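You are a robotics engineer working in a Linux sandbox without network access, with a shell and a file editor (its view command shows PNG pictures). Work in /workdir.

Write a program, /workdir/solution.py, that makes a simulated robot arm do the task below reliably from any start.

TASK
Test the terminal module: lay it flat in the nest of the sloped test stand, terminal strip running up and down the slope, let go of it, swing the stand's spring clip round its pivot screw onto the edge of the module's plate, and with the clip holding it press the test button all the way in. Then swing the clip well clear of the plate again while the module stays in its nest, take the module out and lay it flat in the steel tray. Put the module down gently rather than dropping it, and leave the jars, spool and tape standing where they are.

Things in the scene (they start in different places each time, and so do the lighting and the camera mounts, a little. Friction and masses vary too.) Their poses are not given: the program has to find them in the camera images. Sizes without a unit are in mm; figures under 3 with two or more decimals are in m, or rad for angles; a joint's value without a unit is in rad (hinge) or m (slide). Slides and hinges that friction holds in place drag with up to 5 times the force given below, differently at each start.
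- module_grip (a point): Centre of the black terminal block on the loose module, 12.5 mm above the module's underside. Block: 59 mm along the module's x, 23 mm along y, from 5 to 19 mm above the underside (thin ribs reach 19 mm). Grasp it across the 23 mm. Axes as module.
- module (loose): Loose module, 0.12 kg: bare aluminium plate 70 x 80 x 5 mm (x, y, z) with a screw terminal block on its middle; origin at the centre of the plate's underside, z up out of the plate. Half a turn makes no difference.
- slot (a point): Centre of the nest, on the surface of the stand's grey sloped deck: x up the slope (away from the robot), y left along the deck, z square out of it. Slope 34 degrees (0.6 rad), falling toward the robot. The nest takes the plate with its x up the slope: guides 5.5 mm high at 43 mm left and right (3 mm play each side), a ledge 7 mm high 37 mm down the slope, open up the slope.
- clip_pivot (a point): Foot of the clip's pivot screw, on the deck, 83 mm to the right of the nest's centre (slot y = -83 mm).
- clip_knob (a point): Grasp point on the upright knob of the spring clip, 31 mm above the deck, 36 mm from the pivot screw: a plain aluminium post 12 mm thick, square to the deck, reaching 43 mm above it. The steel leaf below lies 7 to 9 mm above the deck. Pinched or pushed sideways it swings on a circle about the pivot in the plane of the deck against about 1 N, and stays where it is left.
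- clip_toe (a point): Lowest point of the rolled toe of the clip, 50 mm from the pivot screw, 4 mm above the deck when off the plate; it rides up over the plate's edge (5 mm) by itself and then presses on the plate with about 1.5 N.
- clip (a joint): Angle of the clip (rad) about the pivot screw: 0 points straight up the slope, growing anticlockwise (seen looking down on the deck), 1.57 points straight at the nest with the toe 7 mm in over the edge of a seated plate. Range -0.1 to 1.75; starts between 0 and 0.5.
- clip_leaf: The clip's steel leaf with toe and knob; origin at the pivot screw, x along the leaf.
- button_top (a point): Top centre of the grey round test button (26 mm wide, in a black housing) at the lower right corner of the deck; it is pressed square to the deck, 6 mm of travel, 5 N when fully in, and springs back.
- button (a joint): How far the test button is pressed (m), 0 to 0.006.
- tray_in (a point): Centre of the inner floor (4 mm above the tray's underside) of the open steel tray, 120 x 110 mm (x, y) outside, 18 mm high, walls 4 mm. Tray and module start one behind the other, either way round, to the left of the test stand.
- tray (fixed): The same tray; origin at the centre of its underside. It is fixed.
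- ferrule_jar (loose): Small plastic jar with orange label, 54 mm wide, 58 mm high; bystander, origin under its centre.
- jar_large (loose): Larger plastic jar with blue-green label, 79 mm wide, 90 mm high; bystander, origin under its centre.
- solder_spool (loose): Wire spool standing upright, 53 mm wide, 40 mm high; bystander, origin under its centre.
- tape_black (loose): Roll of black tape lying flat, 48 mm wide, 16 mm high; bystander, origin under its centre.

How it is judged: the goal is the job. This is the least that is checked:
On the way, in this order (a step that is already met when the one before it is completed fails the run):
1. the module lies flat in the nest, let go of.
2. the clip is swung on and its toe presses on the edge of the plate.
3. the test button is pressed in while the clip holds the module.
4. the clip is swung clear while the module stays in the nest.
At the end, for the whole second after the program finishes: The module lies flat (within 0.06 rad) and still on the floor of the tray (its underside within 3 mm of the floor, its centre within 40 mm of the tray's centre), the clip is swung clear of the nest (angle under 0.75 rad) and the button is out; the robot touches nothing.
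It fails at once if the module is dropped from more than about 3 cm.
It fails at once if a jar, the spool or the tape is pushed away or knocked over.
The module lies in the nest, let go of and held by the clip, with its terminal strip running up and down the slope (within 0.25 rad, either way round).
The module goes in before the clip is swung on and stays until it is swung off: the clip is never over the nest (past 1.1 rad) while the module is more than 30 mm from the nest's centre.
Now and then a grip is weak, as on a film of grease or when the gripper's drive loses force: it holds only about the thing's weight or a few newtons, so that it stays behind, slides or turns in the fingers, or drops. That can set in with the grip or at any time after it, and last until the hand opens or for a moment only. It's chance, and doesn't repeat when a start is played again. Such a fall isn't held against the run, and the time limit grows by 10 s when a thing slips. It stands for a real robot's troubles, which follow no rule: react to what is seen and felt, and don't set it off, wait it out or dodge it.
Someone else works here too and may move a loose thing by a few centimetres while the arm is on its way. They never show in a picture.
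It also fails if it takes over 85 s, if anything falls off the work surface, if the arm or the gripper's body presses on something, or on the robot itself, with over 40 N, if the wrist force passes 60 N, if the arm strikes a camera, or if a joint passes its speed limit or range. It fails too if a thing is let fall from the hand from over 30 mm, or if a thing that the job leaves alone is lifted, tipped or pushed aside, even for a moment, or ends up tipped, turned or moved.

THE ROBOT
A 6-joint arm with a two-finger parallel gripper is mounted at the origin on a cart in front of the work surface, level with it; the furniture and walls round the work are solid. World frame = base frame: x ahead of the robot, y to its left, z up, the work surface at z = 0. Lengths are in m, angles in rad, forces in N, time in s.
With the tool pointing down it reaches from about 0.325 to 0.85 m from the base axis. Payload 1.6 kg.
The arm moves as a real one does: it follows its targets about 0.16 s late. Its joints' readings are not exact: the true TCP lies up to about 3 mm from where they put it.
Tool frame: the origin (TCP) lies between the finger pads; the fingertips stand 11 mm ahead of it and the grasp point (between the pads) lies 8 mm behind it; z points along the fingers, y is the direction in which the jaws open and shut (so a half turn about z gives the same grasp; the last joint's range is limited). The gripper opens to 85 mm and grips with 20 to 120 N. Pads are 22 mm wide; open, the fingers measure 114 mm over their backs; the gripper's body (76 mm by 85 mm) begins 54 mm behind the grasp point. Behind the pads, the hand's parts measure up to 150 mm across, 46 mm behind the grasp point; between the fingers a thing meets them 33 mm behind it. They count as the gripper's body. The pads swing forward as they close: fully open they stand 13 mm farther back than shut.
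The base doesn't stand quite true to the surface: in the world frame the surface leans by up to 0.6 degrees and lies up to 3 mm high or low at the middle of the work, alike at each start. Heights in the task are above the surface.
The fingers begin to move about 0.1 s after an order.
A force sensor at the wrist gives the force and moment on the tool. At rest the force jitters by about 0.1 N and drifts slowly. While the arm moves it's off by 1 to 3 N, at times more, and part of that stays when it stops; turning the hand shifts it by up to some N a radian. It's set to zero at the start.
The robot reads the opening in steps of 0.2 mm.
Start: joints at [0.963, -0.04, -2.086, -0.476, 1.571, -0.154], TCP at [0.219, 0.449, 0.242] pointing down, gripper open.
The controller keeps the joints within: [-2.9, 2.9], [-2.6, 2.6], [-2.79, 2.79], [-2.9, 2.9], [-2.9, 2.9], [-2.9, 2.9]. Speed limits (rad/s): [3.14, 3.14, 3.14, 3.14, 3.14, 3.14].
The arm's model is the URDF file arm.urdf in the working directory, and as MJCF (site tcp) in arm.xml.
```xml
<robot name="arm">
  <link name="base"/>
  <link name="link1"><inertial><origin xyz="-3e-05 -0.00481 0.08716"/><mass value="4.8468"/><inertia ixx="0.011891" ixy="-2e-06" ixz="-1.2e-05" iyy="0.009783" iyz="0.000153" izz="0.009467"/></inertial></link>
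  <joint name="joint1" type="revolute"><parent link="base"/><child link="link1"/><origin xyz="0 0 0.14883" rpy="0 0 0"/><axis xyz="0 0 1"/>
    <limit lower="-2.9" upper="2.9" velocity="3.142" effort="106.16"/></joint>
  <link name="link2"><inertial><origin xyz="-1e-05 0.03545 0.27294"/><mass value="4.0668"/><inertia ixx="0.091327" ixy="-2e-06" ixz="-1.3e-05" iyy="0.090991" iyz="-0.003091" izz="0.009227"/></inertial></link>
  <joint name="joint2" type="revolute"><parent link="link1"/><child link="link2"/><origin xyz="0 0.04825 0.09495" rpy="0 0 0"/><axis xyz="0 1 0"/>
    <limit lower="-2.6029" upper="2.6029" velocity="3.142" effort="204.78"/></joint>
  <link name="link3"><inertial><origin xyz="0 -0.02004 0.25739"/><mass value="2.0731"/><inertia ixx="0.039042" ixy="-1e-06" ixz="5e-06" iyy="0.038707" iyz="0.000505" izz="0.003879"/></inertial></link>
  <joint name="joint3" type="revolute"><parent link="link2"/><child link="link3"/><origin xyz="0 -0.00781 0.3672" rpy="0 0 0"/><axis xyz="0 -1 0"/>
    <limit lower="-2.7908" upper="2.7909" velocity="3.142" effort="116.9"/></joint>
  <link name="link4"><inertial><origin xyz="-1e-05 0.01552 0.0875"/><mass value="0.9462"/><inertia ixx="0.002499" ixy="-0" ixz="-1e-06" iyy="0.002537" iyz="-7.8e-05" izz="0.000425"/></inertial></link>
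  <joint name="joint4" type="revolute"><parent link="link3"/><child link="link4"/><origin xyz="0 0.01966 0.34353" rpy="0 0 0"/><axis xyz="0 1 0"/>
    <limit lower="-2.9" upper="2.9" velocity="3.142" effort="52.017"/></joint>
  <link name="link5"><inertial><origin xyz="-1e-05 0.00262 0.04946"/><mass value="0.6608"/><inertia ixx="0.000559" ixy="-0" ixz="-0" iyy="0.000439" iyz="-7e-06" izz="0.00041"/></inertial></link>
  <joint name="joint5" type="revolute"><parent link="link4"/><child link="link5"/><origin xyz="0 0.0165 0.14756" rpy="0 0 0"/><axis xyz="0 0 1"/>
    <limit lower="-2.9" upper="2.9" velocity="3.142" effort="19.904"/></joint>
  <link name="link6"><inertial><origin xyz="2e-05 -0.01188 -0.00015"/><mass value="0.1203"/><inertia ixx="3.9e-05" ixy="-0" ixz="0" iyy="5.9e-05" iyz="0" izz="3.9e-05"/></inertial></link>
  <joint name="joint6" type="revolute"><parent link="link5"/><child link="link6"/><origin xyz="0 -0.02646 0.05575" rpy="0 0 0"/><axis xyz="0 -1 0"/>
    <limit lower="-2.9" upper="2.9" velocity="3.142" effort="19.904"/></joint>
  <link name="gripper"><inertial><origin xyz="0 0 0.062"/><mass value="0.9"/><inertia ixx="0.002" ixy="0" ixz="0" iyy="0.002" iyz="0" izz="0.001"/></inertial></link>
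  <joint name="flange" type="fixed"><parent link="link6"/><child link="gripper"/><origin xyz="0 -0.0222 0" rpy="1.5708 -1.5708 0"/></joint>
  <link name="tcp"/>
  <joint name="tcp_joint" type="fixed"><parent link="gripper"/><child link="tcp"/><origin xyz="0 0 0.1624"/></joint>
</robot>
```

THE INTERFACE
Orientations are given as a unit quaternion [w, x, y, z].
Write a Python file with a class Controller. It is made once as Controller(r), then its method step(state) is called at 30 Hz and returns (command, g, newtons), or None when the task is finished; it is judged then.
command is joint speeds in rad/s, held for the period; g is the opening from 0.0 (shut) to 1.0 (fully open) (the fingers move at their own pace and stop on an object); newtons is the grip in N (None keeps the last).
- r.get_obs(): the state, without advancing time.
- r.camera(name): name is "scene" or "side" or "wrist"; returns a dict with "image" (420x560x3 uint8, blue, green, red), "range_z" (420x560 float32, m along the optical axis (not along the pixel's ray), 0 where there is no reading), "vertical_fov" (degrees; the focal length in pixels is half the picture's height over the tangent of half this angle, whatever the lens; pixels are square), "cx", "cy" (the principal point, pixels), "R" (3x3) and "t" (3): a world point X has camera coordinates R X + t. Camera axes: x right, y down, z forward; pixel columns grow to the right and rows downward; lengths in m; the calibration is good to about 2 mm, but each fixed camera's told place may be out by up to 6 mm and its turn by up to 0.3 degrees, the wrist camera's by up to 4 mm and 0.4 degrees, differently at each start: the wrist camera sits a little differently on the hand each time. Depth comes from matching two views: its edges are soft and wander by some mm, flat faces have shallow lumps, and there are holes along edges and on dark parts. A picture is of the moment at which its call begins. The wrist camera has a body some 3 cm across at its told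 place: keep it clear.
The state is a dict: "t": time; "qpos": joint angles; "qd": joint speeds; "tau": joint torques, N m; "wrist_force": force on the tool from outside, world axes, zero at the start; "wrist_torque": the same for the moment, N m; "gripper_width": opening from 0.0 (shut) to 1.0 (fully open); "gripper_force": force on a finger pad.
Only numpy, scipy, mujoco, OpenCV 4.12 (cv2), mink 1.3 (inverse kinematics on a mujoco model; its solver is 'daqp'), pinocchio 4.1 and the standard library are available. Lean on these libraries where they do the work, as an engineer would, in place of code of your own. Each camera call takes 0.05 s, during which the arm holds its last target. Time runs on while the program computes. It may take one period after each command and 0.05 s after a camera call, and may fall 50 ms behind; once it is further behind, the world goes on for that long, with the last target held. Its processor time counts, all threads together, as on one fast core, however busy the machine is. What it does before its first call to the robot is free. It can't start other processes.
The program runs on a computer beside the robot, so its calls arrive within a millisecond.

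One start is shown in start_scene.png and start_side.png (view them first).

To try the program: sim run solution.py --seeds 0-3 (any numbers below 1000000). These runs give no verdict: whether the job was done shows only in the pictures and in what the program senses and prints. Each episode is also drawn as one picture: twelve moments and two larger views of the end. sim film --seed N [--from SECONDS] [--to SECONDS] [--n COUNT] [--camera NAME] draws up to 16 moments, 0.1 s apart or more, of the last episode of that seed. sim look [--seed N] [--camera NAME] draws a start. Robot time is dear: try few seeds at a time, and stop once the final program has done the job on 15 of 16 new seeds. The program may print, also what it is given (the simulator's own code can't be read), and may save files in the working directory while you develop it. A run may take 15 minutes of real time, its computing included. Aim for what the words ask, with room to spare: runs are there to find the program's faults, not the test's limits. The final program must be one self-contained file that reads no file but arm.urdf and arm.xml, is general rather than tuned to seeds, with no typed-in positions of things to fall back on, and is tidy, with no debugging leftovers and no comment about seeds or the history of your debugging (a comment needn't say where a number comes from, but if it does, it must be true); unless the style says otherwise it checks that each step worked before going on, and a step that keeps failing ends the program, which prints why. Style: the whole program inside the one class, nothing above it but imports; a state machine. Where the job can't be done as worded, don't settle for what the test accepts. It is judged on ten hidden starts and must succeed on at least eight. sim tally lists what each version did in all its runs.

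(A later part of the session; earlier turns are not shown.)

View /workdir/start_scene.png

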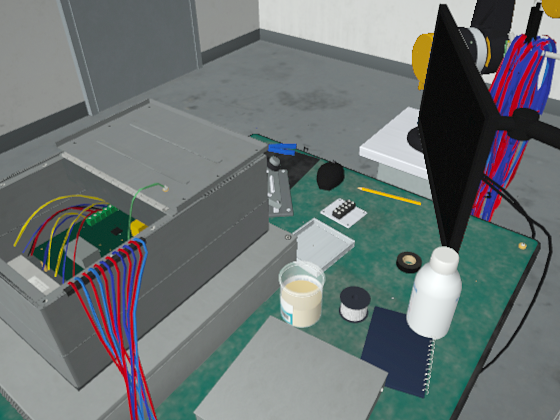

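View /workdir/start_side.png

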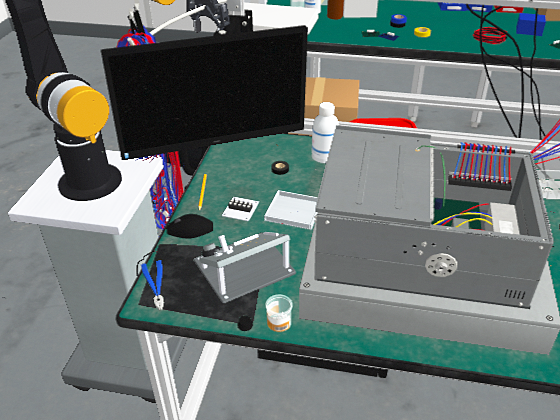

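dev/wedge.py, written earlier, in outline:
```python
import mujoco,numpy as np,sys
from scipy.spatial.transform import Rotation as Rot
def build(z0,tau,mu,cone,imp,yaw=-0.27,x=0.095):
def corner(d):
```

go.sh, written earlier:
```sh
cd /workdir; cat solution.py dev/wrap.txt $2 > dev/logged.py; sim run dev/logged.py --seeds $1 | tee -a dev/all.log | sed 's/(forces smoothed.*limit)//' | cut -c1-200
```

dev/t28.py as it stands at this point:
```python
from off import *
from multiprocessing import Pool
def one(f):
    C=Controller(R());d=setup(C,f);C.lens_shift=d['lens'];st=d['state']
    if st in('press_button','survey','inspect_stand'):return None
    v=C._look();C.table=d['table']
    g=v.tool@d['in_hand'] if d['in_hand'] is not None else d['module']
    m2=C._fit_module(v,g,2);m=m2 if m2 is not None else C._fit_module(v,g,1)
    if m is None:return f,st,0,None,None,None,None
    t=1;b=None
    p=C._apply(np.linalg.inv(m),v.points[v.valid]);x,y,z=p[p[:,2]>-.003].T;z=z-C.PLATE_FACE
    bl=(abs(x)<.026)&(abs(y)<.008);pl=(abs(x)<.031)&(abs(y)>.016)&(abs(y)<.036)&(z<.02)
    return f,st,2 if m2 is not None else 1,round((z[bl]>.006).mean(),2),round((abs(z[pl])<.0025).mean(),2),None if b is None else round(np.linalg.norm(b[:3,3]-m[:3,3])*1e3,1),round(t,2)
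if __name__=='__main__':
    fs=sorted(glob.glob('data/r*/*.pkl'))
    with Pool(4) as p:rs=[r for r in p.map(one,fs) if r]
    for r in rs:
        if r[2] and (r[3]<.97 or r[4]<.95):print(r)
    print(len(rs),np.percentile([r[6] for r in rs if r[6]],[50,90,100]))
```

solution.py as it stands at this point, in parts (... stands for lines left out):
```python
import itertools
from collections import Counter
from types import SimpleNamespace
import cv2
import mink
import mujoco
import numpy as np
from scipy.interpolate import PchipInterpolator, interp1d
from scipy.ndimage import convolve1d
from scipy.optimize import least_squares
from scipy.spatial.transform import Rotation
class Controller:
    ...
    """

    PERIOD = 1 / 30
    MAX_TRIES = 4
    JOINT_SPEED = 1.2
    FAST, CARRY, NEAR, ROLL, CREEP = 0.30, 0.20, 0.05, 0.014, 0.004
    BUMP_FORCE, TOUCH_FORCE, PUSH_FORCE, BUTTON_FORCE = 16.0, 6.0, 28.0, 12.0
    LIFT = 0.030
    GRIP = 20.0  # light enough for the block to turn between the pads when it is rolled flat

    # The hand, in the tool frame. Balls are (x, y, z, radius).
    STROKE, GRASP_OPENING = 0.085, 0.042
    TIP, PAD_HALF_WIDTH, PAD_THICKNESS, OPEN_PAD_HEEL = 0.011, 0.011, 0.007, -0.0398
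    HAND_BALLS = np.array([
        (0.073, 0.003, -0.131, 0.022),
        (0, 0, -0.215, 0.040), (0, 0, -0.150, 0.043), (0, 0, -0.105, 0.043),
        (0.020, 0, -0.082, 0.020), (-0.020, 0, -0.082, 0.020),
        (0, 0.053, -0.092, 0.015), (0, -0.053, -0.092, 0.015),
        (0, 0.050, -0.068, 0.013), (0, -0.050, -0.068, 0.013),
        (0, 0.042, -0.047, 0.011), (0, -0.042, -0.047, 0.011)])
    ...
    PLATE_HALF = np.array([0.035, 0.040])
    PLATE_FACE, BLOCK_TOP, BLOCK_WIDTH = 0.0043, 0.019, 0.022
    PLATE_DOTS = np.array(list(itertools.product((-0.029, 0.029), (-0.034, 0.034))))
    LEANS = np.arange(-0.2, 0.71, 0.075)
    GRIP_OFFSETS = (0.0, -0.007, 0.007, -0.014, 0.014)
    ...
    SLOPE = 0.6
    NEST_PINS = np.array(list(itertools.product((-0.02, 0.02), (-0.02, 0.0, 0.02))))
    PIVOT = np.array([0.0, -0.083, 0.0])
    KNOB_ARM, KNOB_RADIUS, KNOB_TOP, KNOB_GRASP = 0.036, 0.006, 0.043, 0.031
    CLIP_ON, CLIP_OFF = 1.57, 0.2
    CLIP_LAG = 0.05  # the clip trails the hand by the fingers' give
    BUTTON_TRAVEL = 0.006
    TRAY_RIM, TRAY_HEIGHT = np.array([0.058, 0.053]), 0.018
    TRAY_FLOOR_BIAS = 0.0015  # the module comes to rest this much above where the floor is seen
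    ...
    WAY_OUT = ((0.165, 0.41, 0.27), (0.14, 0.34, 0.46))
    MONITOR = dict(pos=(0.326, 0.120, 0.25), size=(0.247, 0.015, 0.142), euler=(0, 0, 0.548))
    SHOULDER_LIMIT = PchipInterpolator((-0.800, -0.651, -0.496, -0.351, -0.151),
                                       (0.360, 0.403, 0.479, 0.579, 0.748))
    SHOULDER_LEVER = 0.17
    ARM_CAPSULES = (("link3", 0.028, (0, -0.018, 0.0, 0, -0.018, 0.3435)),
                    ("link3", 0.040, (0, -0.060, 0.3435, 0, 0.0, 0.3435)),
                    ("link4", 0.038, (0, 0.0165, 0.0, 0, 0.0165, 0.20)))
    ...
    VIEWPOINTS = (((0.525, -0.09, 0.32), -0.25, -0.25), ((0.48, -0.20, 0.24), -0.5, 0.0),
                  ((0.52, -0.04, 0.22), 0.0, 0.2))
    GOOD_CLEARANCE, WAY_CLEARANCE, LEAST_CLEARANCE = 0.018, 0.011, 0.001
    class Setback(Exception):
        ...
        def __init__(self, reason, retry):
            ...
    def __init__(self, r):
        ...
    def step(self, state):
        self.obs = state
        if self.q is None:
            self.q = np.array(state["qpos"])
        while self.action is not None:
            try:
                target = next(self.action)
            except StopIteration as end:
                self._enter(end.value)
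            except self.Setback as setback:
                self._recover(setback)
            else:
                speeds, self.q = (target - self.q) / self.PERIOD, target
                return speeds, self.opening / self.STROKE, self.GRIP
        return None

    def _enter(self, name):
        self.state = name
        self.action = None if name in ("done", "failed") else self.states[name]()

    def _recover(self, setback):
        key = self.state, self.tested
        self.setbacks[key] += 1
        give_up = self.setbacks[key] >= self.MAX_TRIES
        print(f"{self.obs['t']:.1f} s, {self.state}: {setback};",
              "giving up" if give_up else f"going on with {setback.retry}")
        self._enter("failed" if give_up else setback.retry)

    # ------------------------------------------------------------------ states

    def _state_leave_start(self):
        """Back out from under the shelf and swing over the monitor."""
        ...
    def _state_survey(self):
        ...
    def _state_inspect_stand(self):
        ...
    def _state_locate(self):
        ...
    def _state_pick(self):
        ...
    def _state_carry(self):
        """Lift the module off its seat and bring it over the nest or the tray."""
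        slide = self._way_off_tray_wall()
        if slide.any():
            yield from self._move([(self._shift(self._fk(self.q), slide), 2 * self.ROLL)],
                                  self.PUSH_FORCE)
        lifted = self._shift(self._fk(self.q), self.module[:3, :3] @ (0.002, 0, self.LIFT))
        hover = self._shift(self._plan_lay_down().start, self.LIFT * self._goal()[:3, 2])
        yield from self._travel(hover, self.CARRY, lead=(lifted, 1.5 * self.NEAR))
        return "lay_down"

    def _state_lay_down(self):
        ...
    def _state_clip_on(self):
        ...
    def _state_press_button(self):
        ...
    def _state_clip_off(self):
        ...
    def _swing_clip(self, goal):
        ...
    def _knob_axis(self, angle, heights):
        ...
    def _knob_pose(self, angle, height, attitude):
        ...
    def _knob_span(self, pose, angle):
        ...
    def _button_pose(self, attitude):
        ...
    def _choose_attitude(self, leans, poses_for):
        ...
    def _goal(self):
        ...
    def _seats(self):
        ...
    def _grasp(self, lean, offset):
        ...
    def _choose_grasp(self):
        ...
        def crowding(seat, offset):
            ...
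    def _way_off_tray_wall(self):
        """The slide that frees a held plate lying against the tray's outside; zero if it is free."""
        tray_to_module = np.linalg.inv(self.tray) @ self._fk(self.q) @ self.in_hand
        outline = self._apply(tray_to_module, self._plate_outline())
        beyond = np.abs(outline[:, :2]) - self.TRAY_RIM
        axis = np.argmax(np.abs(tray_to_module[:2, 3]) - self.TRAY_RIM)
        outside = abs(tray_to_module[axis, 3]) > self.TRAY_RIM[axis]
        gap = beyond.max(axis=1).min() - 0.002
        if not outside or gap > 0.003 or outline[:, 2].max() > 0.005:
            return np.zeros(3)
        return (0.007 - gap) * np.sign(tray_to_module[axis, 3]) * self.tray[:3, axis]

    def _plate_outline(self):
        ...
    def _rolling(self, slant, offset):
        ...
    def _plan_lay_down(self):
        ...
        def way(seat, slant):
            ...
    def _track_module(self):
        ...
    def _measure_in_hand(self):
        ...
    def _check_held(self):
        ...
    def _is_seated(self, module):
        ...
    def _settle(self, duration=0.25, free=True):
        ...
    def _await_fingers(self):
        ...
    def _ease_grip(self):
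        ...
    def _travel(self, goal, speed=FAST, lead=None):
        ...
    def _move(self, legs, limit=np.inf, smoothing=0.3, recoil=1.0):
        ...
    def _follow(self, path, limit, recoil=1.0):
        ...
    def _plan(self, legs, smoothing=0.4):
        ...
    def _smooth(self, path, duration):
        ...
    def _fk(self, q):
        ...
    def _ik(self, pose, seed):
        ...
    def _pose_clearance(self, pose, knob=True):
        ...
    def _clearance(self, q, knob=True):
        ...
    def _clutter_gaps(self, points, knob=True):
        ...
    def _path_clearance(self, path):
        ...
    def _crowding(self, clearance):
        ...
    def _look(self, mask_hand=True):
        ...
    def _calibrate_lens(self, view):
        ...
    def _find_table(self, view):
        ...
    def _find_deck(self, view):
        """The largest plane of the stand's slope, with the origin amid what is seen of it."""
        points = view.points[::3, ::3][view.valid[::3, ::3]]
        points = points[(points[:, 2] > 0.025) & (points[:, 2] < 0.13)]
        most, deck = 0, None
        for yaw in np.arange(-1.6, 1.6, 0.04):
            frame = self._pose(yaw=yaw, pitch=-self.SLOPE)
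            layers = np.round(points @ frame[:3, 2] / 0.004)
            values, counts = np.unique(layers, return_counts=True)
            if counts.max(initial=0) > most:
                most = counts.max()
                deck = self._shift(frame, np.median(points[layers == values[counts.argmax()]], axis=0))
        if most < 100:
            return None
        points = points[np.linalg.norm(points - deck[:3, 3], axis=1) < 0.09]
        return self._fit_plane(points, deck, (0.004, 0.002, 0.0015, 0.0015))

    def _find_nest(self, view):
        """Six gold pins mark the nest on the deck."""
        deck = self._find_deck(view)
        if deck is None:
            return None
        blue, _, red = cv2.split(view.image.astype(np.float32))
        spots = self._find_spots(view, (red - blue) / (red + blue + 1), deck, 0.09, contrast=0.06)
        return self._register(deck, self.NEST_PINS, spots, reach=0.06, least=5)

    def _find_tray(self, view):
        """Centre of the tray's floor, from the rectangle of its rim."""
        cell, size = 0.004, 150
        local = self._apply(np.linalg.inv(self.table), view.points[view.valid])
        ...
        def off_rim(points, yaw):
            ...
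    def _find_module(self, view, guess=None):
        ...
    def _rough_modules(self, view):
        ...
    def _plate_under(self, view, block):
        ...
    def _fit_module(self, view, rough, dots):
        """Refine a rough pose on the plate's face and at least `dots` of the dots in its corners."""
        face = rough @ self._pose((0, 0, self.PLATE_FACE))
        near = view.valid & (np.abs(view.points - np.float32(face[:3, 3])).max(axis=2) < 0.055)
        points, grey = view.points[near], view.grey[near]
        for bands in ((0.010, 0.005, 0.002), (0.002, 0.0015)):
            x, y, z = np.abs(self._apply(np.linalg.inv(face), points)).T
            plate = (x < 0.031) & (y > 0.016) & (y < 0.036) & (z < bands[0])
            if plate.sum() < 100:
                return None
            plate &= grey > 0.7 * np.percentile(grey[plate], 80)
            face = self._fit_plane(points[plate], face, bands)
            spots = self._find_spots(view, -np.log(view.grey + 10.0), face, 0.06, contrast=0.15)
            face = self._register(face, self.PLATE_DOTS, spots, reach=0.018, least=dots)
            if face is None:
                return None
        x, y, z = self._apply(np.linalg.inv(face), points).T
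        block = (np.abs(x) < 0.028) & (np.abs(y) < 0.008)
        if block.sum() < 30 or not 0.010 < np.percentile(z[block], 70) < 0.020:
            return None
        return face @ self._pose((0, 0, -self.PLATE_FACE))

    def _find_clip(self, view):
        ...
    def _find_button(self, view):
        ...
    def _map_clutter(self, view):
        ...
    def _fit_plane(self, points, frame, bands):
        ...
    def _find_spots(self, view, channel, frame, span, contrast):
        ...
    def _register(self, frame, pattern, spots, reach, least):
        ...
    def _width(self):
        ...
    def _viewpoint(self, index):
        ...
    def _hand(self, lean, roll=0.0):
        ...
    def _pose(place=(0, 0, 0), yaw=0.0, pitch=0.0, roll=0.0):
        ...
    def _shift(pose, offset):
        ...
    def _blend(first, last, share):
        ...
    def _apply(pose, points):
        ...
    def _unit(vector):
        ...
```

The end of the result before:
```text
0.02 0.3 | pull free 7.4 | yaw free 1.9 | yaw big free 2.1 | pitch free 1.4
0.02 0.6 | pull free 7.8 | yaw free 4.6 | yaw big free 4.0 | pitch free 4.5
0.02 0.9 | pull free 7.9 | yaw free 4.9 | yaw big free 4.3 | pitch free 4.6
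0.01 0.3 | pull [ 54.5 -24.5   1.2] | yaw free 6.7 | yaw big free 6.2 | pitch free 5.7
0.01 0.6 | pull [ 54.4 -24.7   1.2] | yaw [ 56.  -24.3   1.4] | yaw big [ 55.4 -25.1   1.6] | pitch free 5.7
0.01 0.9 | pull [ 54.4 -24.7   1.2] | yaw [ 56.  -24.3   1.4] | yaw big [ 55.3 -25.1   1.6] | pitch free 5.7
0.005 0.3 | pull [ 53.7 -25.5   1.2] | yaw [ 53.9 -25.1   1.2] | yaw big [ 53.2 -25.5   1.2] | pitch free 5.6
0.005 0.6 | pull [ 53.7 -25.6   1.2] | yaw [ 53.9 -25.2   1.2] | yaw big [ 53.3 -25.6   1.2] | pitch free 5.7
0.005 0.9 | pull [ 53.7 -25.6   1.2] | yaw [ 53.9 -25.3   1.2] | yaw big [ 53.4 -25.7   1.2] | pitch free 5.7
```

```bash
cd /workdir/dev && cat > wedge3.py <<'E'
from wedge import *
def trace(m,F,T,dt=.5):
    d=mujoco.MjData(m);mujoco.mj_step(m,d,500);out=[]
    for k in range(int(T/.002)):
        R=d.xmat[1].reshape(3,3);p=d.xpos[1]+R@[0,0,.013];f=np.array(F(k*.002),float)
        r=Rot.from_matrix(R).as_euler('ZYX');w=R@d.qvel[3:]
        M=np.array([0,0,np.clip(-20*(r[0]+.27),-1.5,1.5)])
        d.xfrc_applied[1]=np.r_[f,M+np.cross(p-d.xipos[1],f)];mujoco.mj_step(m,d)
        if k%int(dt/.002)==int(dt/.002)-1:out.append('%.1f/%.2f'%(corner(d)[0][0],np.arccos(min(R[2,2],1))))
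        if corner(d)[0][0]>59:out.append('free');break
    return ' '.join(out)
for tau in (.02,.01,.005):
    m=build(.004,tau,.6,'elliptic',10)
    for name,F in (('lift40',lambda t:(0,0,40*min(t*2,1))),('lift20',lambda t:(0,0,20*min(t*2,1))),('pull20',lambda t:(20,0,0)),('pull30',lambda t:(30*min(t*2,1),0,0)),('20,20',lambda t:np.array((20,0,20))*min(t*2,1)),('20,10',lambda t:np.array((20,0,10))*min(t*2,1)),('20,rock',lambda t:(20,0,12*(1-np.cos(4*t)))),('20,-15',lambda t:(20,0,-15))):
        print(tau,name,trace(m,F,6))
E
python wedge3.py 2>&1 | tail -30
```

```text
0.02 lift40 free
0.02 lift20 54.4/0.58 free
0.02 pull20 51.1/0.02 51.6/0.02 52.1/0.02 52.7/0.02 53.2/0.02 53.8/0.02 54.4/0.02 54.9/0.02 55.5/0.03 56.1/0.03 56.8/0.03 free
0.02 pull30 51.0/0.02 51.8/0.03 52.7/0.03 53.5/0.03 54.3/0.03 55.2/0.03 56.1/0.03 57.1/0.03 free
0.02 20,20 52.1/0.29 54.6/0.35 free
0.02 20,10 50.9/0.01 51.7/0.01 52.6/0.02 53.5/0.04 54.6/0.06 free
0.02 20,rock 51.9/0.19 free
0.02 20,-15 51.2/0.04 51.8/0.04 52.4/0.04 53.0/0.04 53.6/0.04 54.3/0.04 54.9/0.04 55.5/0.04 56.2/0.03 56.8/0.03 free
0.01 lift40 52.9/0.42 free
0.01 lift20 51.3/0.17 52.7/0.31 55.2/0.50 free
0.01 pull20 50.9/0.02 51.2/0.02 51.4/0.02 51.7/0.02 52.0/0.02 52.2/0.02 52.5/0.02 52.8/0.02 53.1/0.02 53.4/0.02 53.7/0.02 54.0/0.02
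0.01 pull30 50.9/0.02 51.2/0.02 51.6/0.02 52.0/0.02 52.4/0.02 52.8/0.02 53.2/0.02 53.7/0.02 54.1/0.02 54.6/0.02 55.1/0.02 55.6/0.02
0.01 20,20 51.0/0.03 51.6/0.06 52.3/0.08 53.1/0.11 54.1/0.16 55.3/0.23 56.9/0.32 free
0.01 20,10 50.8/0.01 51.1/0.01 51.4/0.01 51.7/0.00 52.1/0.01 52.4/0.02 52.8/0.02 53.3/0.02 53.8/0.02 54.4/0.01 54.9/0.02 55.5/0.02
0.01 20,rock 51.0/0.02 51.8/0.08 52.0/0.02 52.4/0.02 53.8/0.20 53.9/0.02 54.4/0.00 56.5/0.38 free
0.01 20,-15 51.0/0.02 51.2/0.02 51.5/0.02 51.8/0.02 52.1/0.02 52.4/0.02 52.7/0.02 53.0/0.02 53.3/0.02 53.6/0.02 53.9/0.02 54.1/0.02
0.005 lift40 51.3/0.02 51.7/0.02 52.2/0.04 52.9/0.07 53.7/0.13 55.8/0.40 free
0.005 lift20 51.0/0.01 51.2/0.01 51.4/0.02 51.9/0.02 52.4/0.02 53.1/0.02 53.8/0.02 54.7/0.03 55.5/0.04 free
0.005 pull20 51.1/0.01 51.3/0.01 51.5/0.01 51.7/0.01 51.9/0.01 52.1/0.01 52.3/0.01 52.5/0.01 52.7/0.01 52.9/0.01 53.0/0.01 53.2/0.01
0.005 pull30 51.1/0.02 51.3/0.02 51.6/0.01 51.8/0.01 52.1/0.01 52.3/0.01 52.5/0.01 52.7/0.01 52.9/0.02 53.1/0.02 53.4/0.02 53.6/0.02
0.005 20,20 51.0/0.01 51.2/0.01 51.5/0.01 51.7/0.01 52.0/0.01 52.3/0.02 52.8/0.02 53.4/0.02 54.1/0.02 55.0/0.02 55.9/0.03 free
0.005 20,10 51.0/0.01 51.3/0.01 51.5/0.01 51.7/0.01 51.9/0.01 52.1/0.01 52.3/0.01 52.5/0.01 52.7/0.01 52.9/0.01 53.1/0.01 53.3/0.01
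0.005 20,rock 51.1/0.01 51.3/0.01 51.5/0.01 51.7/0.01 52.1/0.01 52.3/0.01 52.5/0.01 53.1/0.02 53.5/0.01 53.6/0.01 54.3/0.02 55.1/0.00
0.005 20,-15 51.1/0.02 51.3/0.02 51.5/0.02 51.7/0.02 51.9/0.02 52.1/0.02 52.3/0.02 52.4/0.02 52.6/0.02 52.8/0.02 52.9/0.02 53.1/0.02
```

```bash
cd /workdir && python - <<'E'
s=open('solution.py').read()
def rep(a,b):
    global s
    assert s.count(a)==1,a
    s=s.replace(a,b)
rep('''        slide = self._way_off_tray_wall()
        if slide.any():
            yield from self._move([(self._shift(self._fk(self.q), slide), 2 * self.ROLL)],
                                  self.PUSH_FORCE)
''','''        away = self._way_off_tray_wall()
        if away is not None:
            yield from self._work_loose(self._unit(away + (0, 0, 1)))
''')
rep('''        """The slide that frees a held plate lying against the tray's outside; zero if it is free."""
''','''        """The direction that frees a held plate lying against the tray's outside, else None."""
''')
rep('''            return np.zeros(3)
        return (0.007 - gap) * np.sign(tray_to_module[axis, 3]) * self.tray[:3, axis]
''','''            return None
        return np.sign(tray_to_module[axis, 3]) * self.tray[:3, axis]

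    def _work_loose(self, direction):
        """Draw the held plate along `direction` with a steady, bounded force: it may be jammed."""
        start, goal = self._fk(self.obs["qpos"]), self._fk(self.q)
        for _ in range(round(self.PULL_TIME / self.PERIOD)):
            if (self._fk(self.obs["qpos"]) - start)[:3, 3] @ direction > 0.013:
                yield from self._settle()
                self._measure_in_hand()
                return
            self._check_held()
            lacking = self.PULL_FORCE * direction + self.obs["wrist_force"]
            goal = self._shift(goal, self.PULL_GAIN * self.PERIOD * lacking)
            yield self._ik(goal, self.q)
        yield from self._move([(self._fk(self.obs["qpos"]), self.NEAR)])
        raise self.Setback("the plate is jammed against the tray", "carry")
''')
rep('''    LIFT = 0.030
''','''    PULL_FORCE, PULL_GAIN, PULL_TIME = 28.0, 0.00022, 8.0
    LIFT = 0.030
''')
rep('''        block = (np.abs(x) < 0.028) & (np.abs(y) < 0.008)
        if block.sum() < 30 or not 0.010 < np.percentile(z[block], 70) < 0.020:
            return None
''','''        block = z[(np.abs(x) < 0.026) & (np.abs(y) < 0.008) & (z > -0.008)]
        if len(block) < 30 or np.mean((block > 0.006) & (block < 0.020)) < 0.85:
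            return None
''')
open('solution.py','w').write(s)
E
cd dev && sed -i 's/if r\[2\] and (r\[3\]<.97 or r\[4\]<.95)/if r[2]<2/' t28.py && OMP_NUM_THREADS=1 python t28.py | sed 's/np.float64//g'; cd ..; grep carry data/rduw9l0fo/log.txt | awk 'NR%8==0' | cut -c1-110
```

```text
('data/r18468694/10_locate.pkl', 'locate', 0, None, None, None, None)
('data/r18468694/24_lay_down.pkl', 'lay_down', 1, (1.0), (1.0), None, 1)
('data/r18468694/25_lay_down.pkl', 'lay_down', 1, (1.0), (1.0), None, 1)
('data/r18468694/26_lay_down.pkl', 'lay_down', 1, (1.0), (1.0), None, 1)
('data/r18468695/04_pick.pkl', 'pick', 0, None, None, None, None)
('data/r18468695/05_locate.pkl', 'locate', 0, None, None, None, None)
('data/r18468695/06_locate.pkl', 'locate', 0, None, None, None, None)
('data/r34xweqf0/05_pick.pkl', 'pick', 1, (1.0), (1.0), None, 1)
('data/r34xweqf0/17_lay_down.pkl', 'lay_down', 1, (1.0), (1.0), None, 1)
('data/r5d0qgnpm/04_pick.pkl', 'pick', 0, None, None, None, None)
('data/r5d0qgnpm/05_pick.pkl', 'pick', 0, None, None, None, None)
('data/r5d0qgnpm/06_locate.pkl', 'locate', 0, None, None, None, None)
('data/r5d0qgnpm/07_pick.pkl', 'pick', 0, None, None, None, None)
('data/r5d0qgnpm/08_locate.pkl', 'locate', 0, None, None, None, None)
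('data/r5d0qgnpm/09_pick.pkl', 'pick', 0, None, None, None, None)
('data/r5d0qgnpm/10_locate.pkl', 'locate', 0, None, None, None, None)
('data/r5d0qgnpm/11_pick.pkl', 'pick', 0, None, None, None, None)
('data/rbbq4r6sw/04_pick.pkl', 'pick', 0, None, None, None, None)
('data/rbbq4r6sw/06_pick.pkl', 'pick', 1, (1.0), (1.0), None, 1)
('data/rbbq4r6sw/07_locate.pkl', 'locate', 1, (1.0), (1.0), None, 1)
('data/rbbq4r6sw/10_pick.pkl', 'pick', 1, (1.0), (1.0), None, 1)
('data/rbbq4r6sw/11_locate.pkl', 'locate', 1, (1.0), (1.0), None, 1)
('data/rbbq4r6sw/14_pick.pkl', 'pick', 1, (1.0), (1.0), None, 1)
('data/rbbq4r6sw/15_locate.pkl', 'locate', 1, (1.0), (1.0), None, 1)
('data/rbbq4r6sw/18_pick.pkl', 'pick', 1, (1.0), (1.0), None, 1)
('data/rbtn3becp/04_pick.pkl', 'pick', 0, None, None, None, None)
('data/rduw9l0fo/04_pick.pkl', 'pick', 0, None, None, None, None)
('data/rqa2s7v5x/04_pick.pkl', 'pick', 0, None, None, None, None)
('data/rqa2s7v5x/06_pick.pkl', 'pick', 1, (1.0), (1.0), None, 1)
224 [1. 1. 1.]
10.70 carry [523.   -6.7  26. ] [525.6  -6.2  25.9] F [-5.9  0.9 12.7] w 22.1 g 25.2 tau [ -1.4 -16.3  12.5]
10.97 carry [523.3  -6.7  25.7] [523.1  -6.7  25.9] F [-33.3   1.8  42.1] w 22.1 g 27.6 tau [ -1.8 -15.4  13.2
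11.23 carry [523.1  -6.7  25.8] [523.2  -6.7  25.9] F [-17.4   1.8  27.8] w 22.1 g 26.5 tau [ -1.6 -19.7  10.5
11.50 carry [523.1  -6.7  25.8] [523.1  -6.7  25.8] F [-14.3   1.8  25.6] w 22.1 g 26.3 tau [ -2.  -20.1   9.2
11.77 carry [523.1  -6.7  25.8] [526.7  -6.7  25.8] F [-14.5   1.9  25.7] w 22.1 g 26.4 tau [ -1.4 -14.   14.4
12.03 carry [523.9  -6.9  25.4] [523.3  -6.7  25.8] F [-30.6   1.3  37.1] w 22.1 g 27.6 tau [ -1.2 -17.5  13.2
12.30 carry [523.8  -6.9  25.5] [523.5  -6.8  25.6] F [-12.8   1.2  21.8] w 22.1 g 26.5 tau [ -1.8 -20.   10.4
12.57 carry [523.7  -6.9  25.5] [523.3  -6.7  25.7] F [-7.7  0.9 17.1] w 22.1 g 26.1 tau [ -1.6 -23.1   8.3]
12.83 carry [523.7  -6.9  25.5] [527.8  -6.8  25.6] F [-9.9  1.1 16.6] w 22.1 g 26.0 tau [ -0.7 -14.4  15.3]
13.10 carry [524.2  -7.   25.2] [523.9  -6.9  25.7] F [-21.9   1.1  30. ] w 22.1 g 27.4 tau [ -1.5 -19.1  11.1
13.37 carry [524.1  -7.   25.3] [524.   -6.9  25.3] F [-12.5   1.2  21. ] w 22.1 g 26.7 tau [ -1.8 -20.1  10.4
13.63 carry [524.1  -7.   25.3] [523.9  -6.9  25.4] F [-10.5   0.9  20.3] w 22.1 g 26.7 tau [ -1.7 -22.    8.7
13.90 carry [524.1  -7.   25.3] [528.5  -6.9  25.3] F [-13.4   1.3  20. ] w 22.1 g 26.5 tau [ -0.8 -13.4  15.9
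14.17 carry [524.9  -7.2  24.8] [524.3  -7.   25.4] F [-17.4   0.9  25.2] w 22.1 g 27.5 tau [ -1.5 -21.   10.7
14.43 carry [524.8  -7.2  24.9] [524.5  -7.1  25. ] F [-8.6  1.  16. ] w 22.1 g 26.8 tau [ -1.9 -20.4  10.4]
```

```bash
cd /workdir && bash dev/go.sh 24,27 | grep -v -E "attitude|leave_start|printed"
```

```text
seed 24: ran (45.67 s, 0.5 s of it while the program computed)
  peaks : {'wrist_N': 28.74, 'joint_speed': 0.37}; upsets: ['module was moved 35 mm at 6.4 s']
    /workdir/data/rll0lxyya
    3.8 survey [clr 1000 Fmax 2] lens [ 2.8  2.7 -1.5] tray [432.7 -10.7   8.3] [-0.005, 0.01, 0.003] mod [557.9   6.6   2.6] [-0.276, 0.008, 0.005]
    5.6 inspect_stand [clr 36 Fmax 4] nest [ 489.2 -221.6   67.5] [-0.685, -0.591, 0.002] clip 0.03 btn [-42.2 -83.7  22. ]
    10.3 pick [clr 14 Fmax 19] tool in module [-5.6  0.  21. ] [0.0, 0.25, 3.142] w 22.1
    18.8 s, carry: the plate is jammed against the tray; going on with carry
    18.8 carry [clr 15 Fmax 28] tool in module [-5.6  0.  21. ] [0.0, 0.25, 3.142] w 22.1
    27.4 s, carry: the plate is jammed against the tray; going on with carry
    27.4 carry [clr 12 Fmax 27] tool in module [-5.6  0.  21. ] [0.0, 0.25, 3.142] w 22.1
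    35.9 s, carry: the plate is jammed against the tray; going on with carry
    35.9 carry [clr 10 Fmax 28] tool in module [-5.6  0.  21. ] [0.0, 0.25, 3.142] w 22.1
    44.4 s, carry: the plate is jammed against the tray; giving up
    44.4 carry [clr 8 Fmax 28] tool in module [-5.6  0.  21. ] [0.0, 0.25, 3.142] w 22.1
seed 27: ran (49.03 s, 0.78 s of it while the program computed)
  peaks : {'wrist_N': 16.55, 'joint_speed': 0.37}; upsets: ['module was moved 32 mm at 6.4 s']
    /workdir/data/ri3k5whl7
    3.8 survey [clr 1000 Fmax 3] lens [-2.3 -0.  -2.1] tray [441.6   0.2   8.4] [-0.062, 0.01, -0.004] mod [548.5  11.1   2.7] [-0.199, 0.008, -0.005]
    5.6 inspect_stand [clr 31 Fmax 5] nest [ 509.9 -228.5   67.9] [-0.729, -0.585, -0.019] clip 0.42 btn [-43.9 -83.3  20.7]
    10.6 pick [clr 15 Fmax 10] tool in module [-12.2   0.   21.4] [0.0, 0.325, 3.142] w 22.1
    12.7 carry [clr 13 Fmax 4] tool in module [-12.2   0.   21.4] [0.0, 0.325, 3.142] w 22.1
    18.2 lay_down [clr 8 Fmax 18] in goal [ 2.3 -0.1  0.3] [0.0, -0.006, -0.0]
    18.5 locate [clr 30 Fmax 4] in goal [-1.9 -0.6  0.3] [-0.005, -0.007, 0.007]
    23.8 clip_on [clr 10 Fmax 6] clip 1.55
    31.4 press_button [clr 11 Fmax 18] 
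    38.0 clip_off [clr 11 Fmax 14] clip 0.16
    38.3 locate [clr 32 Fmax 3] in goal [  78.9 -223.7   58.1] [-0.682, -0.6, 0.008]
    41.5 pick [clr 9 Fmax 10] tool in module [-10.5   0.   23. ] [0.0, 0.7, 3.142] w 22.1
    43.4 carry [clr 9 Fmax 10] tool in module [-10.5   0.   23. ] [0.0, 0.7, 3.142] w 22.1
    47.0 lay_down [clr 42 Fmax 10] in goal [0.5 0.1 0. ] [0.003, -0.004, 0.001]
    47.7 s: the module is tested and lies in the tray
    47.7 locate [clr 56 Fmax 3] in goal [0.5 0.2 0.1] [0.006, -0.004, 0.009]
seed 24 drawn, picture: /workdir/pics/film_42_24.png
seed 27 drawn, picture: /workdir/pics/film_42_27.png
2 run
```

```bash
cd /workdir && grep carry data/rll0lxyya/log.txt | awk 'NR%15==0' | cut -c1-110; sim film --seed 24 --from 9.5 --to 44 --n 4 --camera wrist; sim film --help | head -20
```

```text
10.77 carry [522.9  -6.7  26.2] [524.8  -6.1  29. ] F [ 6.7  0.8 -6.5] w 22.1 g 23.5 tau [ -0.1 -33.2  13.8]
11.27 carry [523.   -6.7  26.3] [527.7  -6.   29.3] F [ -1.3   0.1 -17.1] w 22.1 g 22.2 tau [  1.7 -28.3  22. 
11.77 carry [523.1  -6.7  26.2] [528.7  -6.   30.2] F [-12.1  -0.1 -13.1] w 22.1 g 22.3 tau [  2.3 -28.8  27. 
12.27 carry [523.1  -6.7  26.2] [529.5  -6.   30.8] F [-13.4  -0.2 -14.6] w 22.1 g 22.1 tau [  2.4 -29.8  28.4
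12.77 carry [523.2  -6.7  26.2] [530.1  -6.1  31.3] F [-14.6  -0.5 -15.7] w 22.1 g 22.0 tau [  2.5 -30.6  29.7
13.27 carry [523.2  -6.7  26.3] [530.6  -6.1  31.6] F [-15.8  -0.5 -16.5] w 22.1 g 21.8 tau [  2.5 -31.2  30.6
13.77 carry [523.2  -6.7  26.3] [531.   -6.2  31.9] F [-16.9  -0.6 -17.2] w 22.1 g 21.7 tau [  2.5 -31.7  31.3
14.27 carry [523.2  -6.7  26.3] [531.3  -6.2  32.2] F [-17.4  -0.1 -17.7] w 22.1 g 21.7 tau [  2.5 -32.   31.9
14.77 carry [523.2  -6.7  26.3] [531.6  -6.3  32.4] F [-17.9  -0.2 -18.2] w 22.1 g 21.6 tau [  2.5 -32.4  32.4
15.27 carry [523.2  -6.7  26.3] [531.8  -6.3  32.5] F [-18.1   0.  -18.5] w 22.1 g 21.6 tau [  2.5 -32.6  32.8
15.77 carry [523.3  -6.7  26.3] [532.   -6.3  32.6] F [-18.  -0. -18.] w 22.1 g 21.6 tau [  2.6 -32.8  33.1]
16.27 carry [523.3  -6.7  26.3] [532.1  -6.3  32.7] F [-19.    0.  -18.7] w 22.1 g 21.5 tau [  2.6 -32.8  33.3
16.77 carry [523.3  -6.7  26.3] [532.2  -6.4  32.8] F [-19.4  -0.1 -18.7] w 22.1 g 21.5 tau [  2.5 -33.   33.5
17.27 carry [523.3  -6.7  26.3] [532.3  -6.4  32.9] F [-19.   -0.1 -19.3] w 22.1 g 21.4 tau [  2.5 -33.1  33.6
17.77 carry [523.3  -6.7  26.3] [532.3  -6.4  32.9] F [-19.8   0.  -18.9] w 22.1 g 21.5 tau [  2.5 -33.1  33.7
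18.27 carry [523.3  -6.7  26.3] [532.3  -6.4  33. ] F [-19.5   0.  -19.3] w 22.1 g 21.4 tau [  2.5 -33.4  33.8
18.77 carry [523.2  -6.7  26.2] [523.3  -6.7  26.3] F [-10.5   0.2 -11.1] w 22.1 g 22.5 tau [ -1.2 -27.7  18.9
19.27 carry [523.2  -6.7  26.2] [525.   -6.6  27.3] F [ -3.    0.7 -10.3] w 22.1 g 22.8 tau [ -0.4 -25.8  21. 
19.77 carry [523.2  -6.7  26.2] [526.4  -6.5  28.4] F [ -8.4   0.7 -10.7] w 22.1 g 22.6 tau [  0.7 -27.1  24.3
20.27 carry [523.3  -6.7  26.3] [527.5  -6.4  29.3] F [-10.8   1.  -12.6] w 22.1 g 22.3 tau [  1.4 -28.6  26.4
20.77 carry [523.3  -6.7  26.3] [528.4  -6.3  30. ] F [-12.6   0.6 -14.3] w 22.1 g 22.1 tau [  1.8 -29.6  28. 
21.27 carry [523.4  -6.7  26.3] [529.1  -6.3  30.5] F [-14.5  -0.  -15.3] w 22.1 g 22.0 tau [  2.2 -30.3  29.2
21.77 carry [523.4  -6.7  26.3] [529.7  -6.3  30.9] F [-15.6  -0.3 -16.2] w 22.1 g 21.8 tau [  2.3 -31.   30.3
22.27 carry [523.5  -6.7  26.4] [530.1  -6.4  31.2] F [-16.4  -0.1 -17. ] w 22.1 g 21.7 tau [  2.4 -31.6  31.1
22.77 carry [523.5  -6.7  26.4] [530.5  -6.4  31.5] F [-17.   -0.2 -17.6] w 22.1 g 21.6 tau [  2.5 -32.   31.7
23.27 carry [523.5  -6.7  26.4] [530.7  -6.4  31.7] F [-17.6  -0.1 -18. ] w 22.1 g 21.5 tau [  2.6 -32.3  32.2
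23.77 carry [523.5  -6.7  26.4] [531.   -6.4  31.9] F [-18.   -0.4 -18.4] w 22.1 g 21.5 tau [  2.6 -32.6  32.6
24.27 carry [523.5  -6.7  26.4] [531.1  -6.5  32. ] F [-18.   -0.1 -19.1] w 22.1 g 21.4 tau [  2.5 -32.7  33. 
24.77 carry [523.5  -6.7  26.4] [531.3  -6.5  32.1] F [-18.8  -0.  -18.7] w 22.1 g 21.4 tau [  2.5 -32.9  33.2
25.27 carry [523.6  -6.7  26.4] [531.4  -6.5  32.2] F [-18.6  -0.3 -19.1] w 22.1 g 21.3 tau [  2.5 -33.   33.4
25.77 carry [523.6  -6.7  26.4] [531.5  -6.5  32.3] F [-19.1  -0.1 -18.8] w 22.1 g 21.3 tau [  2.5 -33.1  33.5
26.27 carry [523.6  -6.7  26.4] [531.6  -6.6  32.4] F [-19.1  -0.  -19.2] w 22.1 g 21.3 tau [  2.4 -33.3  33.7
26.77 carry [523.6  -6.7  26.4] [531.6  -6.6  32.4] F [-19.4  -0.  -19.3] w 22.1 g 21.3 tau [  2.4 -33.4  33.8
27.27 carry [523.5  -6.7  26.4] [523.7  -6.7  26.5] F [-12.9  -0.6 -11.4] w 22.1 g 22.3 tau [ -0.7 -28.4  22.6
27.77 carry [523.5  -6.7  26.4] [525.   -6.8  27.4] F [ -2.7  -0.5 -12.1] w 22.1 g 22.5 tau [ -0.7 -26.7  21.5
28.27 carry [523.5  -6.8  26.4] [526.4  -6.8  28.4] F [ -8.9   0.1 -11. ] w 22.1 g 22.4 tau [ -0.  -27.5  24.6
28.77 carry [523.6  -6.8  26.4] [527.5  -6.8  29.2] F [-11.2   0.5 -13.3] w 22.1 g 22.1 tau [  0.5 -28.8  26.6
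29.27 carry [523.6  -6.8  26.4] [528.4  -6.7  29.8] F [-12.8   0.6 -14.1] w 22.1 g 21.9 tau [  1.1 -29.8  28.2
29.77 carry [523.7  -6.8  26.4] [529.1  -6.6  30.4] F [-14.1   1.1 -15.5] w 22.1 g 21.8 tau [  1.5 -30.6  29.5
30.27 carry [523.7  -6.8  26.5] [529.6  -6.5  30.8] F [-15.5   1.1 -16.2] w 22.1 g 21.6 tau [  2.  -31.2  30.5
30.77 carry [523.8  -6.8  26.5] [530.1  -6.5  31.1] F [-16.4   0.5 -17. ] w 22.1 g 21.5 tau [  2.3 -31.8  31.3
31.27 carry [523.8  -6.8  26.5] [530.4  -6.5  31.4] F [-16.6   0.3 -18.1] w 22.1 g 21.3 tau [  2.5 -32.   31.9
31.77 carry [523.8  -6.8  26.5] [530.7  -6.4  31.6] F [-17.6   0.1 -18.1] w 22.1 g 21.3 tau [  2.6 -32.5  32.4
32.27 carry [523.8  -6.8  26.5] [530.9  -6.5  31.7] F [-18.1  -0.1 -18.4] w 22.1 g 21.3 tau [  2.6 -32.8  32.8
32.77 carry [523.8  -6.8  26.5] [531.1  -6.5  31.9] F [-18.    0.  -19.2] w 22.1 g 21.2 tau [  2.6 -32.9  33.1
33.27 carry [523.9  -6.8  26.5] [531.2  -6.5  32. ] F [-18.7  -0.  -18.8] w 22.1 g 21.2 tau [  2.6 -33.2  33.3
33.77 carry [523.9  -6.8  26.5] [531.3  -6.5  32.1] F [-19.1   0.  -18.9] w 22.1 g 21.1 tau [  2.6 -33.3  33.5
34.27 carry [523.9  -6.8  26.6] [531.4  -6.5  32.1] F [-19.2   0.  -19.3] w 22.1 g 21.1 tau [  2.6 -33.4  33.7
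34.77 carry [523.9  -6.8  26.6] [531.5  -6.6  32.2] F [-19.4   0.1 -19.1] w 22.1 g 21.1 tau [  2.6 -33.4  33.7
35.27 carry [523.9  -6.8  26.6] [531.6  -6.6  32.2] F [-19.5  -0.2 -19.4] w 22.1 g 21.1 tau [  2.6 -33.6  33.9
35.77 carry [523.9  -6.8  26.5] [524.1  -6.8  26.7] F [-13.6  -0.7 -12. ] w 22.1 g 22.0 tau [ -0.3 -29.   24.1
36.27 carry [523.8  -6.8  26.5] [525.3  -6.8  27.5] F [ -3.5  -0.5 -11.9] w 22.1 g 22.4 tau [ -0.7 -26.9  21.9
36.77 carry [523.9  -6.8  26.5] [526.7  -6.9  28.4] F [ -8.8  -0.1 -11.4] w 22.1 g 22.3 tau [ -0.1 -27.6  24.7
37.27 carry [523.9  -6.8  26.5] [527.8  -6.9  29.3] F [-11.    0.3 -13.2] w 22.1 g 22.0 tau [  0.3 -29.   26.7
37.77 carry [524.   -6.8  26.6] [528.7  -6.9  29.9] F [-12.8   0.2 -14.2] w 22.1 g 21.8 tau [  0.7 -29.9  28.3
38.27 carry [524.   -6.8  26.6] [529.4  -6.9  30.4] F [-14.3   0.3 -15.5] w 22.1 g 21.6 tau [  1.1 -30.8  29.6
38.77 carry [524.1  -6.8  26.6] [529.9  -6.8  30.9] F [-15.1   0.3 -16.2] w 22.1 g 21.4 tau [  1.4 -31.4  30.5
39.27 carry [524.1  -6.9  26.6] [530.4  -6.8  31.2] F [-16.2   0.6 -16.9] w 22.1 g 21.3 tau [  1.7 -32.   31.4
39.77 carry [524.1  -6.9  26.7] [530.7  -6.7  31.5] F [-16.8   0.8 -17.6] w 22.1 g 21.2 tau [  2.  -32.5  32. 
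40.27 carry [524.2  -6.9  26.7] [531.   -6.7  31.7] F [-17.6   0.3 -17.5] w 22.1 g 21.1 tau [  2.3 -32.7  32.5
40.77 carry [524.2  -6.9  26.7] [531.3  -6.7  31.9] F [-17.9   0.2 -18.4] w 22.1 g 21.0 tau [  2.3 -33.   32.9
41.27 carry [524.2  -6.9  26.7] [531.4  -6.6  32. ] F [-18.5   0.3 -18.5] w 22.1 g 21.0 tau [  2.4 -33.3  33.3
41.77 carry [524.2  -6.9  26.7] [531.6  -6.6  32.1] F [-18.9  -0.1 -18.9] w 22.1 g 21.0 tau [  2.5 -33.5  33.5
42.27 carry [524.2  -6.9  26.7] [531.7  -6.7  32.2] F [-18.9  -0.1 -19. ] w 22.1 g 20.9 tau [  2.5 -33.6  33.7
42.77 carry [524.2  -6.9  26.7] [531.8  -6.7  32.2] F [-19.3  -0.1 -19.2] w 22.1 g 20.9 tau [  2.5 -33.7  33.9
43.27 carry [524.2  -6.9  26.7] [531.9  -6.7  32.3] F [-19.3  -0.1 -19.4] w 22.1 g 20.9 tau [  2.4 -33.8  34. 
43.77 carry [524.3  -6.9  26.7] [531.9  -6.7  32.3] F [-19.3  -0.3 -19.2] w 22.1 g 21.1 tau [  2.3 -33.8  34. 
44.27 carry [524.2  -6.9  26.7] [524.4  -6.9  26.8] F [-13.1  -0.9 -11.9] w 22.1 g 22.0 tau [ -0.4 -29.3  24.2
picture: /workdir/pics/part_2_24.png
usage: sim film [-h] [--seed SEED] [--from START] [--to STOP] [--n N]
                [--camera CAMERA]

options:
  -h, --help       show this help message and exit
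  --seed SEED
  --from START
  --to STOP
  --n N
  --camera CAMERA
```

```bash
cd /workdir && python - <<'E'
s=open('solution.py').read()
def rep(a,b):
    global s
    assert s.count(a)==1,a
    s=s.replace(a,b)
rep('28.0, 0.00022, 8.0','28.0, 0.00025, 5.0')
rep('@ direction > 0.013:','@ direction > 0.010:')
rep('"the plate is jammed against the tray", "carry")','"the plate is jammed against the tray", "locate")')
open('solution.py','w').write(s)
E
bash dev/go.sh 31-36 | grep -v -E "attitude|leave_start|printed|drawn"
```

```text
seed 31: ran (7.74 s, 0.69 s of it while the program computed)
  peaks : {'wrist_N': 1.55, 'joint_speed': 0.37}
    /workdir/data/ryulmonft
    3.8 survey [clr 1000 Fmax 2] lens [-2.8  1.3  0.2] tray [435.3 -44.1   9. ] [0.118, 0.014, -0.001] mod [562.1 -27.2   2.8] [-0.22, 0.011, -0.003]
    6.1 inspect_stand [clr 6 Fmax 7] nest [ 520.2 -241.1   67.4] [-0.699, -0.586, -0.006] clip 0.12 btn [-41.9 -83.2  21.9]
    6.1 s, pick: the arm has no clear way to its goal; going on with failed
    6.1 pick [clr 1000 Fmax 0] 
seed 32: ran (47.51 s, 0.74 s of it while the program computed)
  peaks : {'wrist_N': 16.83, 'joint_speed': 0.38}
    /workdir/data/rv3ps7ra2
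    3.8 survey [clr 1000 Fmax 3] lens [ 0.3 -0.6  1.3] tray [560.1 -15.4   8.4] [0.016, 0.009, 0.006] mod [435.6  15.1   4.8] [0.126, 0.006, 0.009]
    5.7 inspect_stand [clr 43 Fmax 4] nest [ 481.1 -213.4   68. ] [-0.75, -0.588, 0.002] clip 0.43 btn [-41.5 -82.9  21.7]
    9.4 pick [clr 40 Fmax 6] tool in module [ 2.9  0.  22.6] [0.0, 0.55, 3.142] w 22.1
    11.3 carry [clr 36 Fmax 6] tool in module [ 2.9  0.  22.6] [0.0, 0.55, 3.142] w 22.1
    15.4 lay_down [clr 16 Fmax 17] in goal [2.4 0.3 0.2] [-0.001, -0.002, 0.0]
    15.7 locate [clr 40 Fmax 2] in goal [-2.1  0.   0.3] [0.002, 0.0, -0.0]
    21.0 clip_on [clr 16 Fmax 5] clip 1.55
    28.3 press_button [clr 15 Fmax 18] 
    34.8 clip_off [clr 14 Fmax 10] clip 0.18
    35.1 locate [clr 46 Fmax 2] in goal [ -84.2 -195.1   59.2] [-0.764, -0.601, 0.005]
    38.2 pick [clr 16 Fmax 11] tool in module [ 2.9  0.  22.6] [0.0, 0.55, 3.142] w 22.1
    40.2 carry [clr 11 Fmax 10] tool in module [ 2.9  0.  22.6] [0.0, 0.55, 3.142] w 22.1
    45.4 lay_down [clr 20 Fmax 10] in goal [-6.2 -0.3 -1.1] [0.001, -0.002, -0.001]
    46.2 s: the module is tested and lies in the tray
    46.2 locate [clr 22 Fmax 2] in goal [-6.4 -0.  -1. ] [-0.006, 0.001, 0.002]
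seed 33: stopped at 43.33 s: the force at the wrist passed 60 N (43.33 s, 1.09 s of it while the program computed)
  peaks : {'wrist_N': 60.6, 'joint_speed': 0.38}; upsets: ['module was moved 18 mm at 6.6 s']
    /workdir/data/r6zs3t07h
    3.8 survey [clr 1000 Fmax 1] lens [-0.3  2.9 -0.6] tray [434.4 -22.5   7.8] [-0.101, 0.01, 0.003] mod [548.1 -11.8   2.3] [0.035, -0.0, 0.009]
    5.7 inspect_stand [clr 38 Fmax 4] nest [ 497.3 -214.    67.3] [-0.765, -0.59, -0.001] clip 0.15 btn [-41.6 -83.7  21.7]
    10.3 pick [clr 13 Fmax 6] tool in module [-12.6   0.   21. ] [0.0, 0.25, 3.142] w 22.1
    13.7 carry [clr 18 Fmax 7] tool in module [-12.6   0.   21. ] [0.0, 0.25, 3.142] w 22.1
    19.4 lay_down [clr 13 Fmax 17] in goal [1.8 0.4 0.7] [0.003, -0.001, -0.001]
    19.7 locate [clr 36 Fmax 2] in goal [-1.7  1.   0.6] [-0.002, -0.002, -0.001]
    25.2 clip_on [clr 16 Fmax 7] clip 1.55
    32.4 press_button [clr 14 Fmax 18] 
    38.9 clip_off [clr 17 Fmax 13] clip 0.18
    39.2 locate [clr 40 Fmax 1] in goal [  81.5 -180.1   60.2] [-0.669, -0.597, 0.004]
    42.3 pick [clr 15 Fmax 16] tool in module [ 3.5  0.  23. ] [0.0, 0.7, 3.142] w 22.1
seed 34: ran (46.43 s, 0.7 s of it while the program computed)
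  peaks : {'wrist_N': 18.23, 'joint_speed': 0.38}
    /workdir/data/r9gd1ti75
    3.8 survey [clr 1000 Fmax 1] lens [ 1.7 -3.1 -1.1] tray [552.7  12.1   6.6] [0.059, 0.012, -0.002] mod [429.    1.1   3.1] [0.29, 0.01, 0.005]
    5.7 inspect_stand [clr 49 Fmax 6] nest [ 469.5 -195.9   67.4] [-0.639, -0.587, -0.006] clip 0.09 btn [-42.2 -84.2  22. ]
    9.2 pick [clr 20 Fmax 5] tool in module [ 2.5  0.  22.3] [0.0, 0.475, 3.142] w 22.1
    11.1 carry [clr 19 Fmax 5] tool in module [ 2.5  0.  22.3] [0.0, 0.475, 3.142] w 22.1
    15.1 lay_down [clr 17 Fmax 15] in goal [ 2.5 -0.2  0.3] [0.002, -0.004, 0.0]
    15.4 locate [clr 38 Fmax 8] in goal [-1.3 -0.9  0.2] [0.001, -0.004, -0.001]
    20.9 clip_on [clr 19 Fmax 7] clip 1.56
    28.2 press_button [clr 12 Fmax 19] 
    34.6 clip_off [clr 19 Fmax 8] clip 0.16
    35.0 locate [clr 51 Fmax 1] in goal [ -98.4 -202.5   58.3] [-0.704, -0.595, 0.004]
    38.1 pick [clr 17 Fmax 10] tool in module [ 2.5  0.  22.3] [0.0, 0.475, 3.142] w 22.1
    40.1 carry [clr 17 Fmax 9] tool in module [ 2.5  0.  22.3] [0.0, 0.475, 3.142] w 22.1
    44.4 lay_down [clr 18 Fmax 10] in goal [ 1.1 -0.2  1. ] [0.001, -0.003, -0.001]
    45.1 s: the module is tested and lies in the tray
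    45.1 locate [clr 42 Fmax 3] in goal [ 1.  -0.3  0.9] [0.004, -0.004, 0.006]
seed 35: ran (48.49 s, 0.88 s of it while the program computed)
  peaks : {'wrist_N': 17.49, 'joint_speed': 0.38}; upsets: ['module was moved 22 mm at 4.8 s']
    /workdir/data/r6o_cyyn3
    3.8 survey [clr 1000 Fmax 3] lens [-0.9 -2.2 -3.8] tray [558.2  10.9   8.4] [-0.065, 0.011, 0.004] mod [420.3 -44.5   4.5] [0.302, 0.006, 0.009]
    5.7 inspect_stand [clr 37 Fmax 4] nest [ 486.6 -216.7   68. ] [-0.555, -0.587, 0.006] clip 0.18 btn [-41.9 -83.3  22.1]
    10.2 pick [clr 37 Fmax 5] tool in module [ 3.5  0.  23. ] [0.0, 0.7, 3.142] w 21.9
    11.8 carry [clr 34 Fmax 5] tool in module [ 3.5  0.  23. ] [0.0, 0.7, 3.142] w 21.9
    15.9 lay_down [clr 16 Fmax 16] in goal [2.5 0.2 0.1] [-0.001, -0.003, 0.0]
    16.2 locate [clr 38 Fmax 3] in goal [-1.8  0.7  0.1] [-0.001, -0.002, 0.001]
    21.7 clip_on [clr 13 Fmax 7] clip 1.56
    29.0 press_button [clr 11 Fmax 19] 
    35.6 clip_off [clr 13 Fmax 12] clip 0.18
    35.9 locate [clr 36 Fmax 2] in goal [ -59.3 -229.9   59.6] [-0.491, -0.601, 0.007]
    39.0 pick [clr 16 Fmax 10] tool in module [ 3.2  0.  22.9] [0.0, 0.625, 3.142] w 22.1
    41.2 carry [clr 15 Fmax 9] tool in module [ 3.2  0.  22.9] [0.0, 0.625, 3.142] w 22.1
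    46.4 lay_down [clr 18 Fmax 10] in goal [ 0.9 -0.5 -0.7] [0.001, -0.002, -0.002]
    47.2 s: the module is tested and lies in the tray
    47.2 locate [clr 32 Fmax 2] in goal [ 0.8 -0.  -0.7] [0.002, -0.001, 0.009]
seed 36: ran (46.85 s, 0.55 s of it while the program computed)
  peaks : {'wrist_N': 17.51, 'joint_speed': 0.38}
    /workdir/data/rzt3h03de
    3.8 survey [clr 1000 Fmax 2] lens [-1.5  0.2 -2.3] tray [437.  -15.    8.5] [-0.006, 0.006, 0.002] mod [549.5 -35.3   3.2] [0.275, 0.006, 0.003]
    5.6 inspect_stand [clr 39 Fmax 4] nest [ 481.9 -223.2   67.6] [-0.716, -0.594, -0.001] clip 0.45 btn [-42.3 -83.4  21.8]
    9.2 pick [clr 11 Fmax 5] tool in module [-5.6  0.  21. ] [0.0, 0.25, 3.142] w 22.1
    11.2 carry [clr 14 Fmax 5] tool in module [-5.6  0.  21. ] [0.0, 0.25, 3.142] w 22.1
    16.6 lay_down [clr 14 Fmax 20] in goal [ 2.6 -0.1  0.7] [0.0, 0.0, -0.001]
    16.9 locate [clr 37 Fmax 4] in goal [-1.8  0.2  0.7] [-0.003, 0.001, 0.002]
    22.2 clip_on [clr 17 Fmax 6] clip 1.54
    29.4 press_button [clr 13 Fmax 18] 
    35.9 clip_off [clr 17 Fmax 12] clip 0.17
    36.2 locate [clr 41 Fmax 2] in goal [  43.8 -206.2   59.4] [-0.712, -0.6, 0.002]
    39.4 pick [clr 16 Fmax 10] tool in module [ 3.5  0.  23. ] [0.0, 0.7, 3.142] w 22.1
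    41.2 carry [clr 16 Fmax 10] tool in module [ 3.5  0.  23. ] [0.0, 0.7, 3.142] w 22.1
    44.8 lay_down [clr 32 Fmax 10] in goal [ 0.4 -0.  -0.1] [0.002, -0.001, -0.0]
    45.5 s: the module is tested and lies in the tray
    45.5 locate [clr 38 Fmax 3] in goal [ 0.7  0.4 -0.1] [0.006, -0.003, 0.011]
6 run
```

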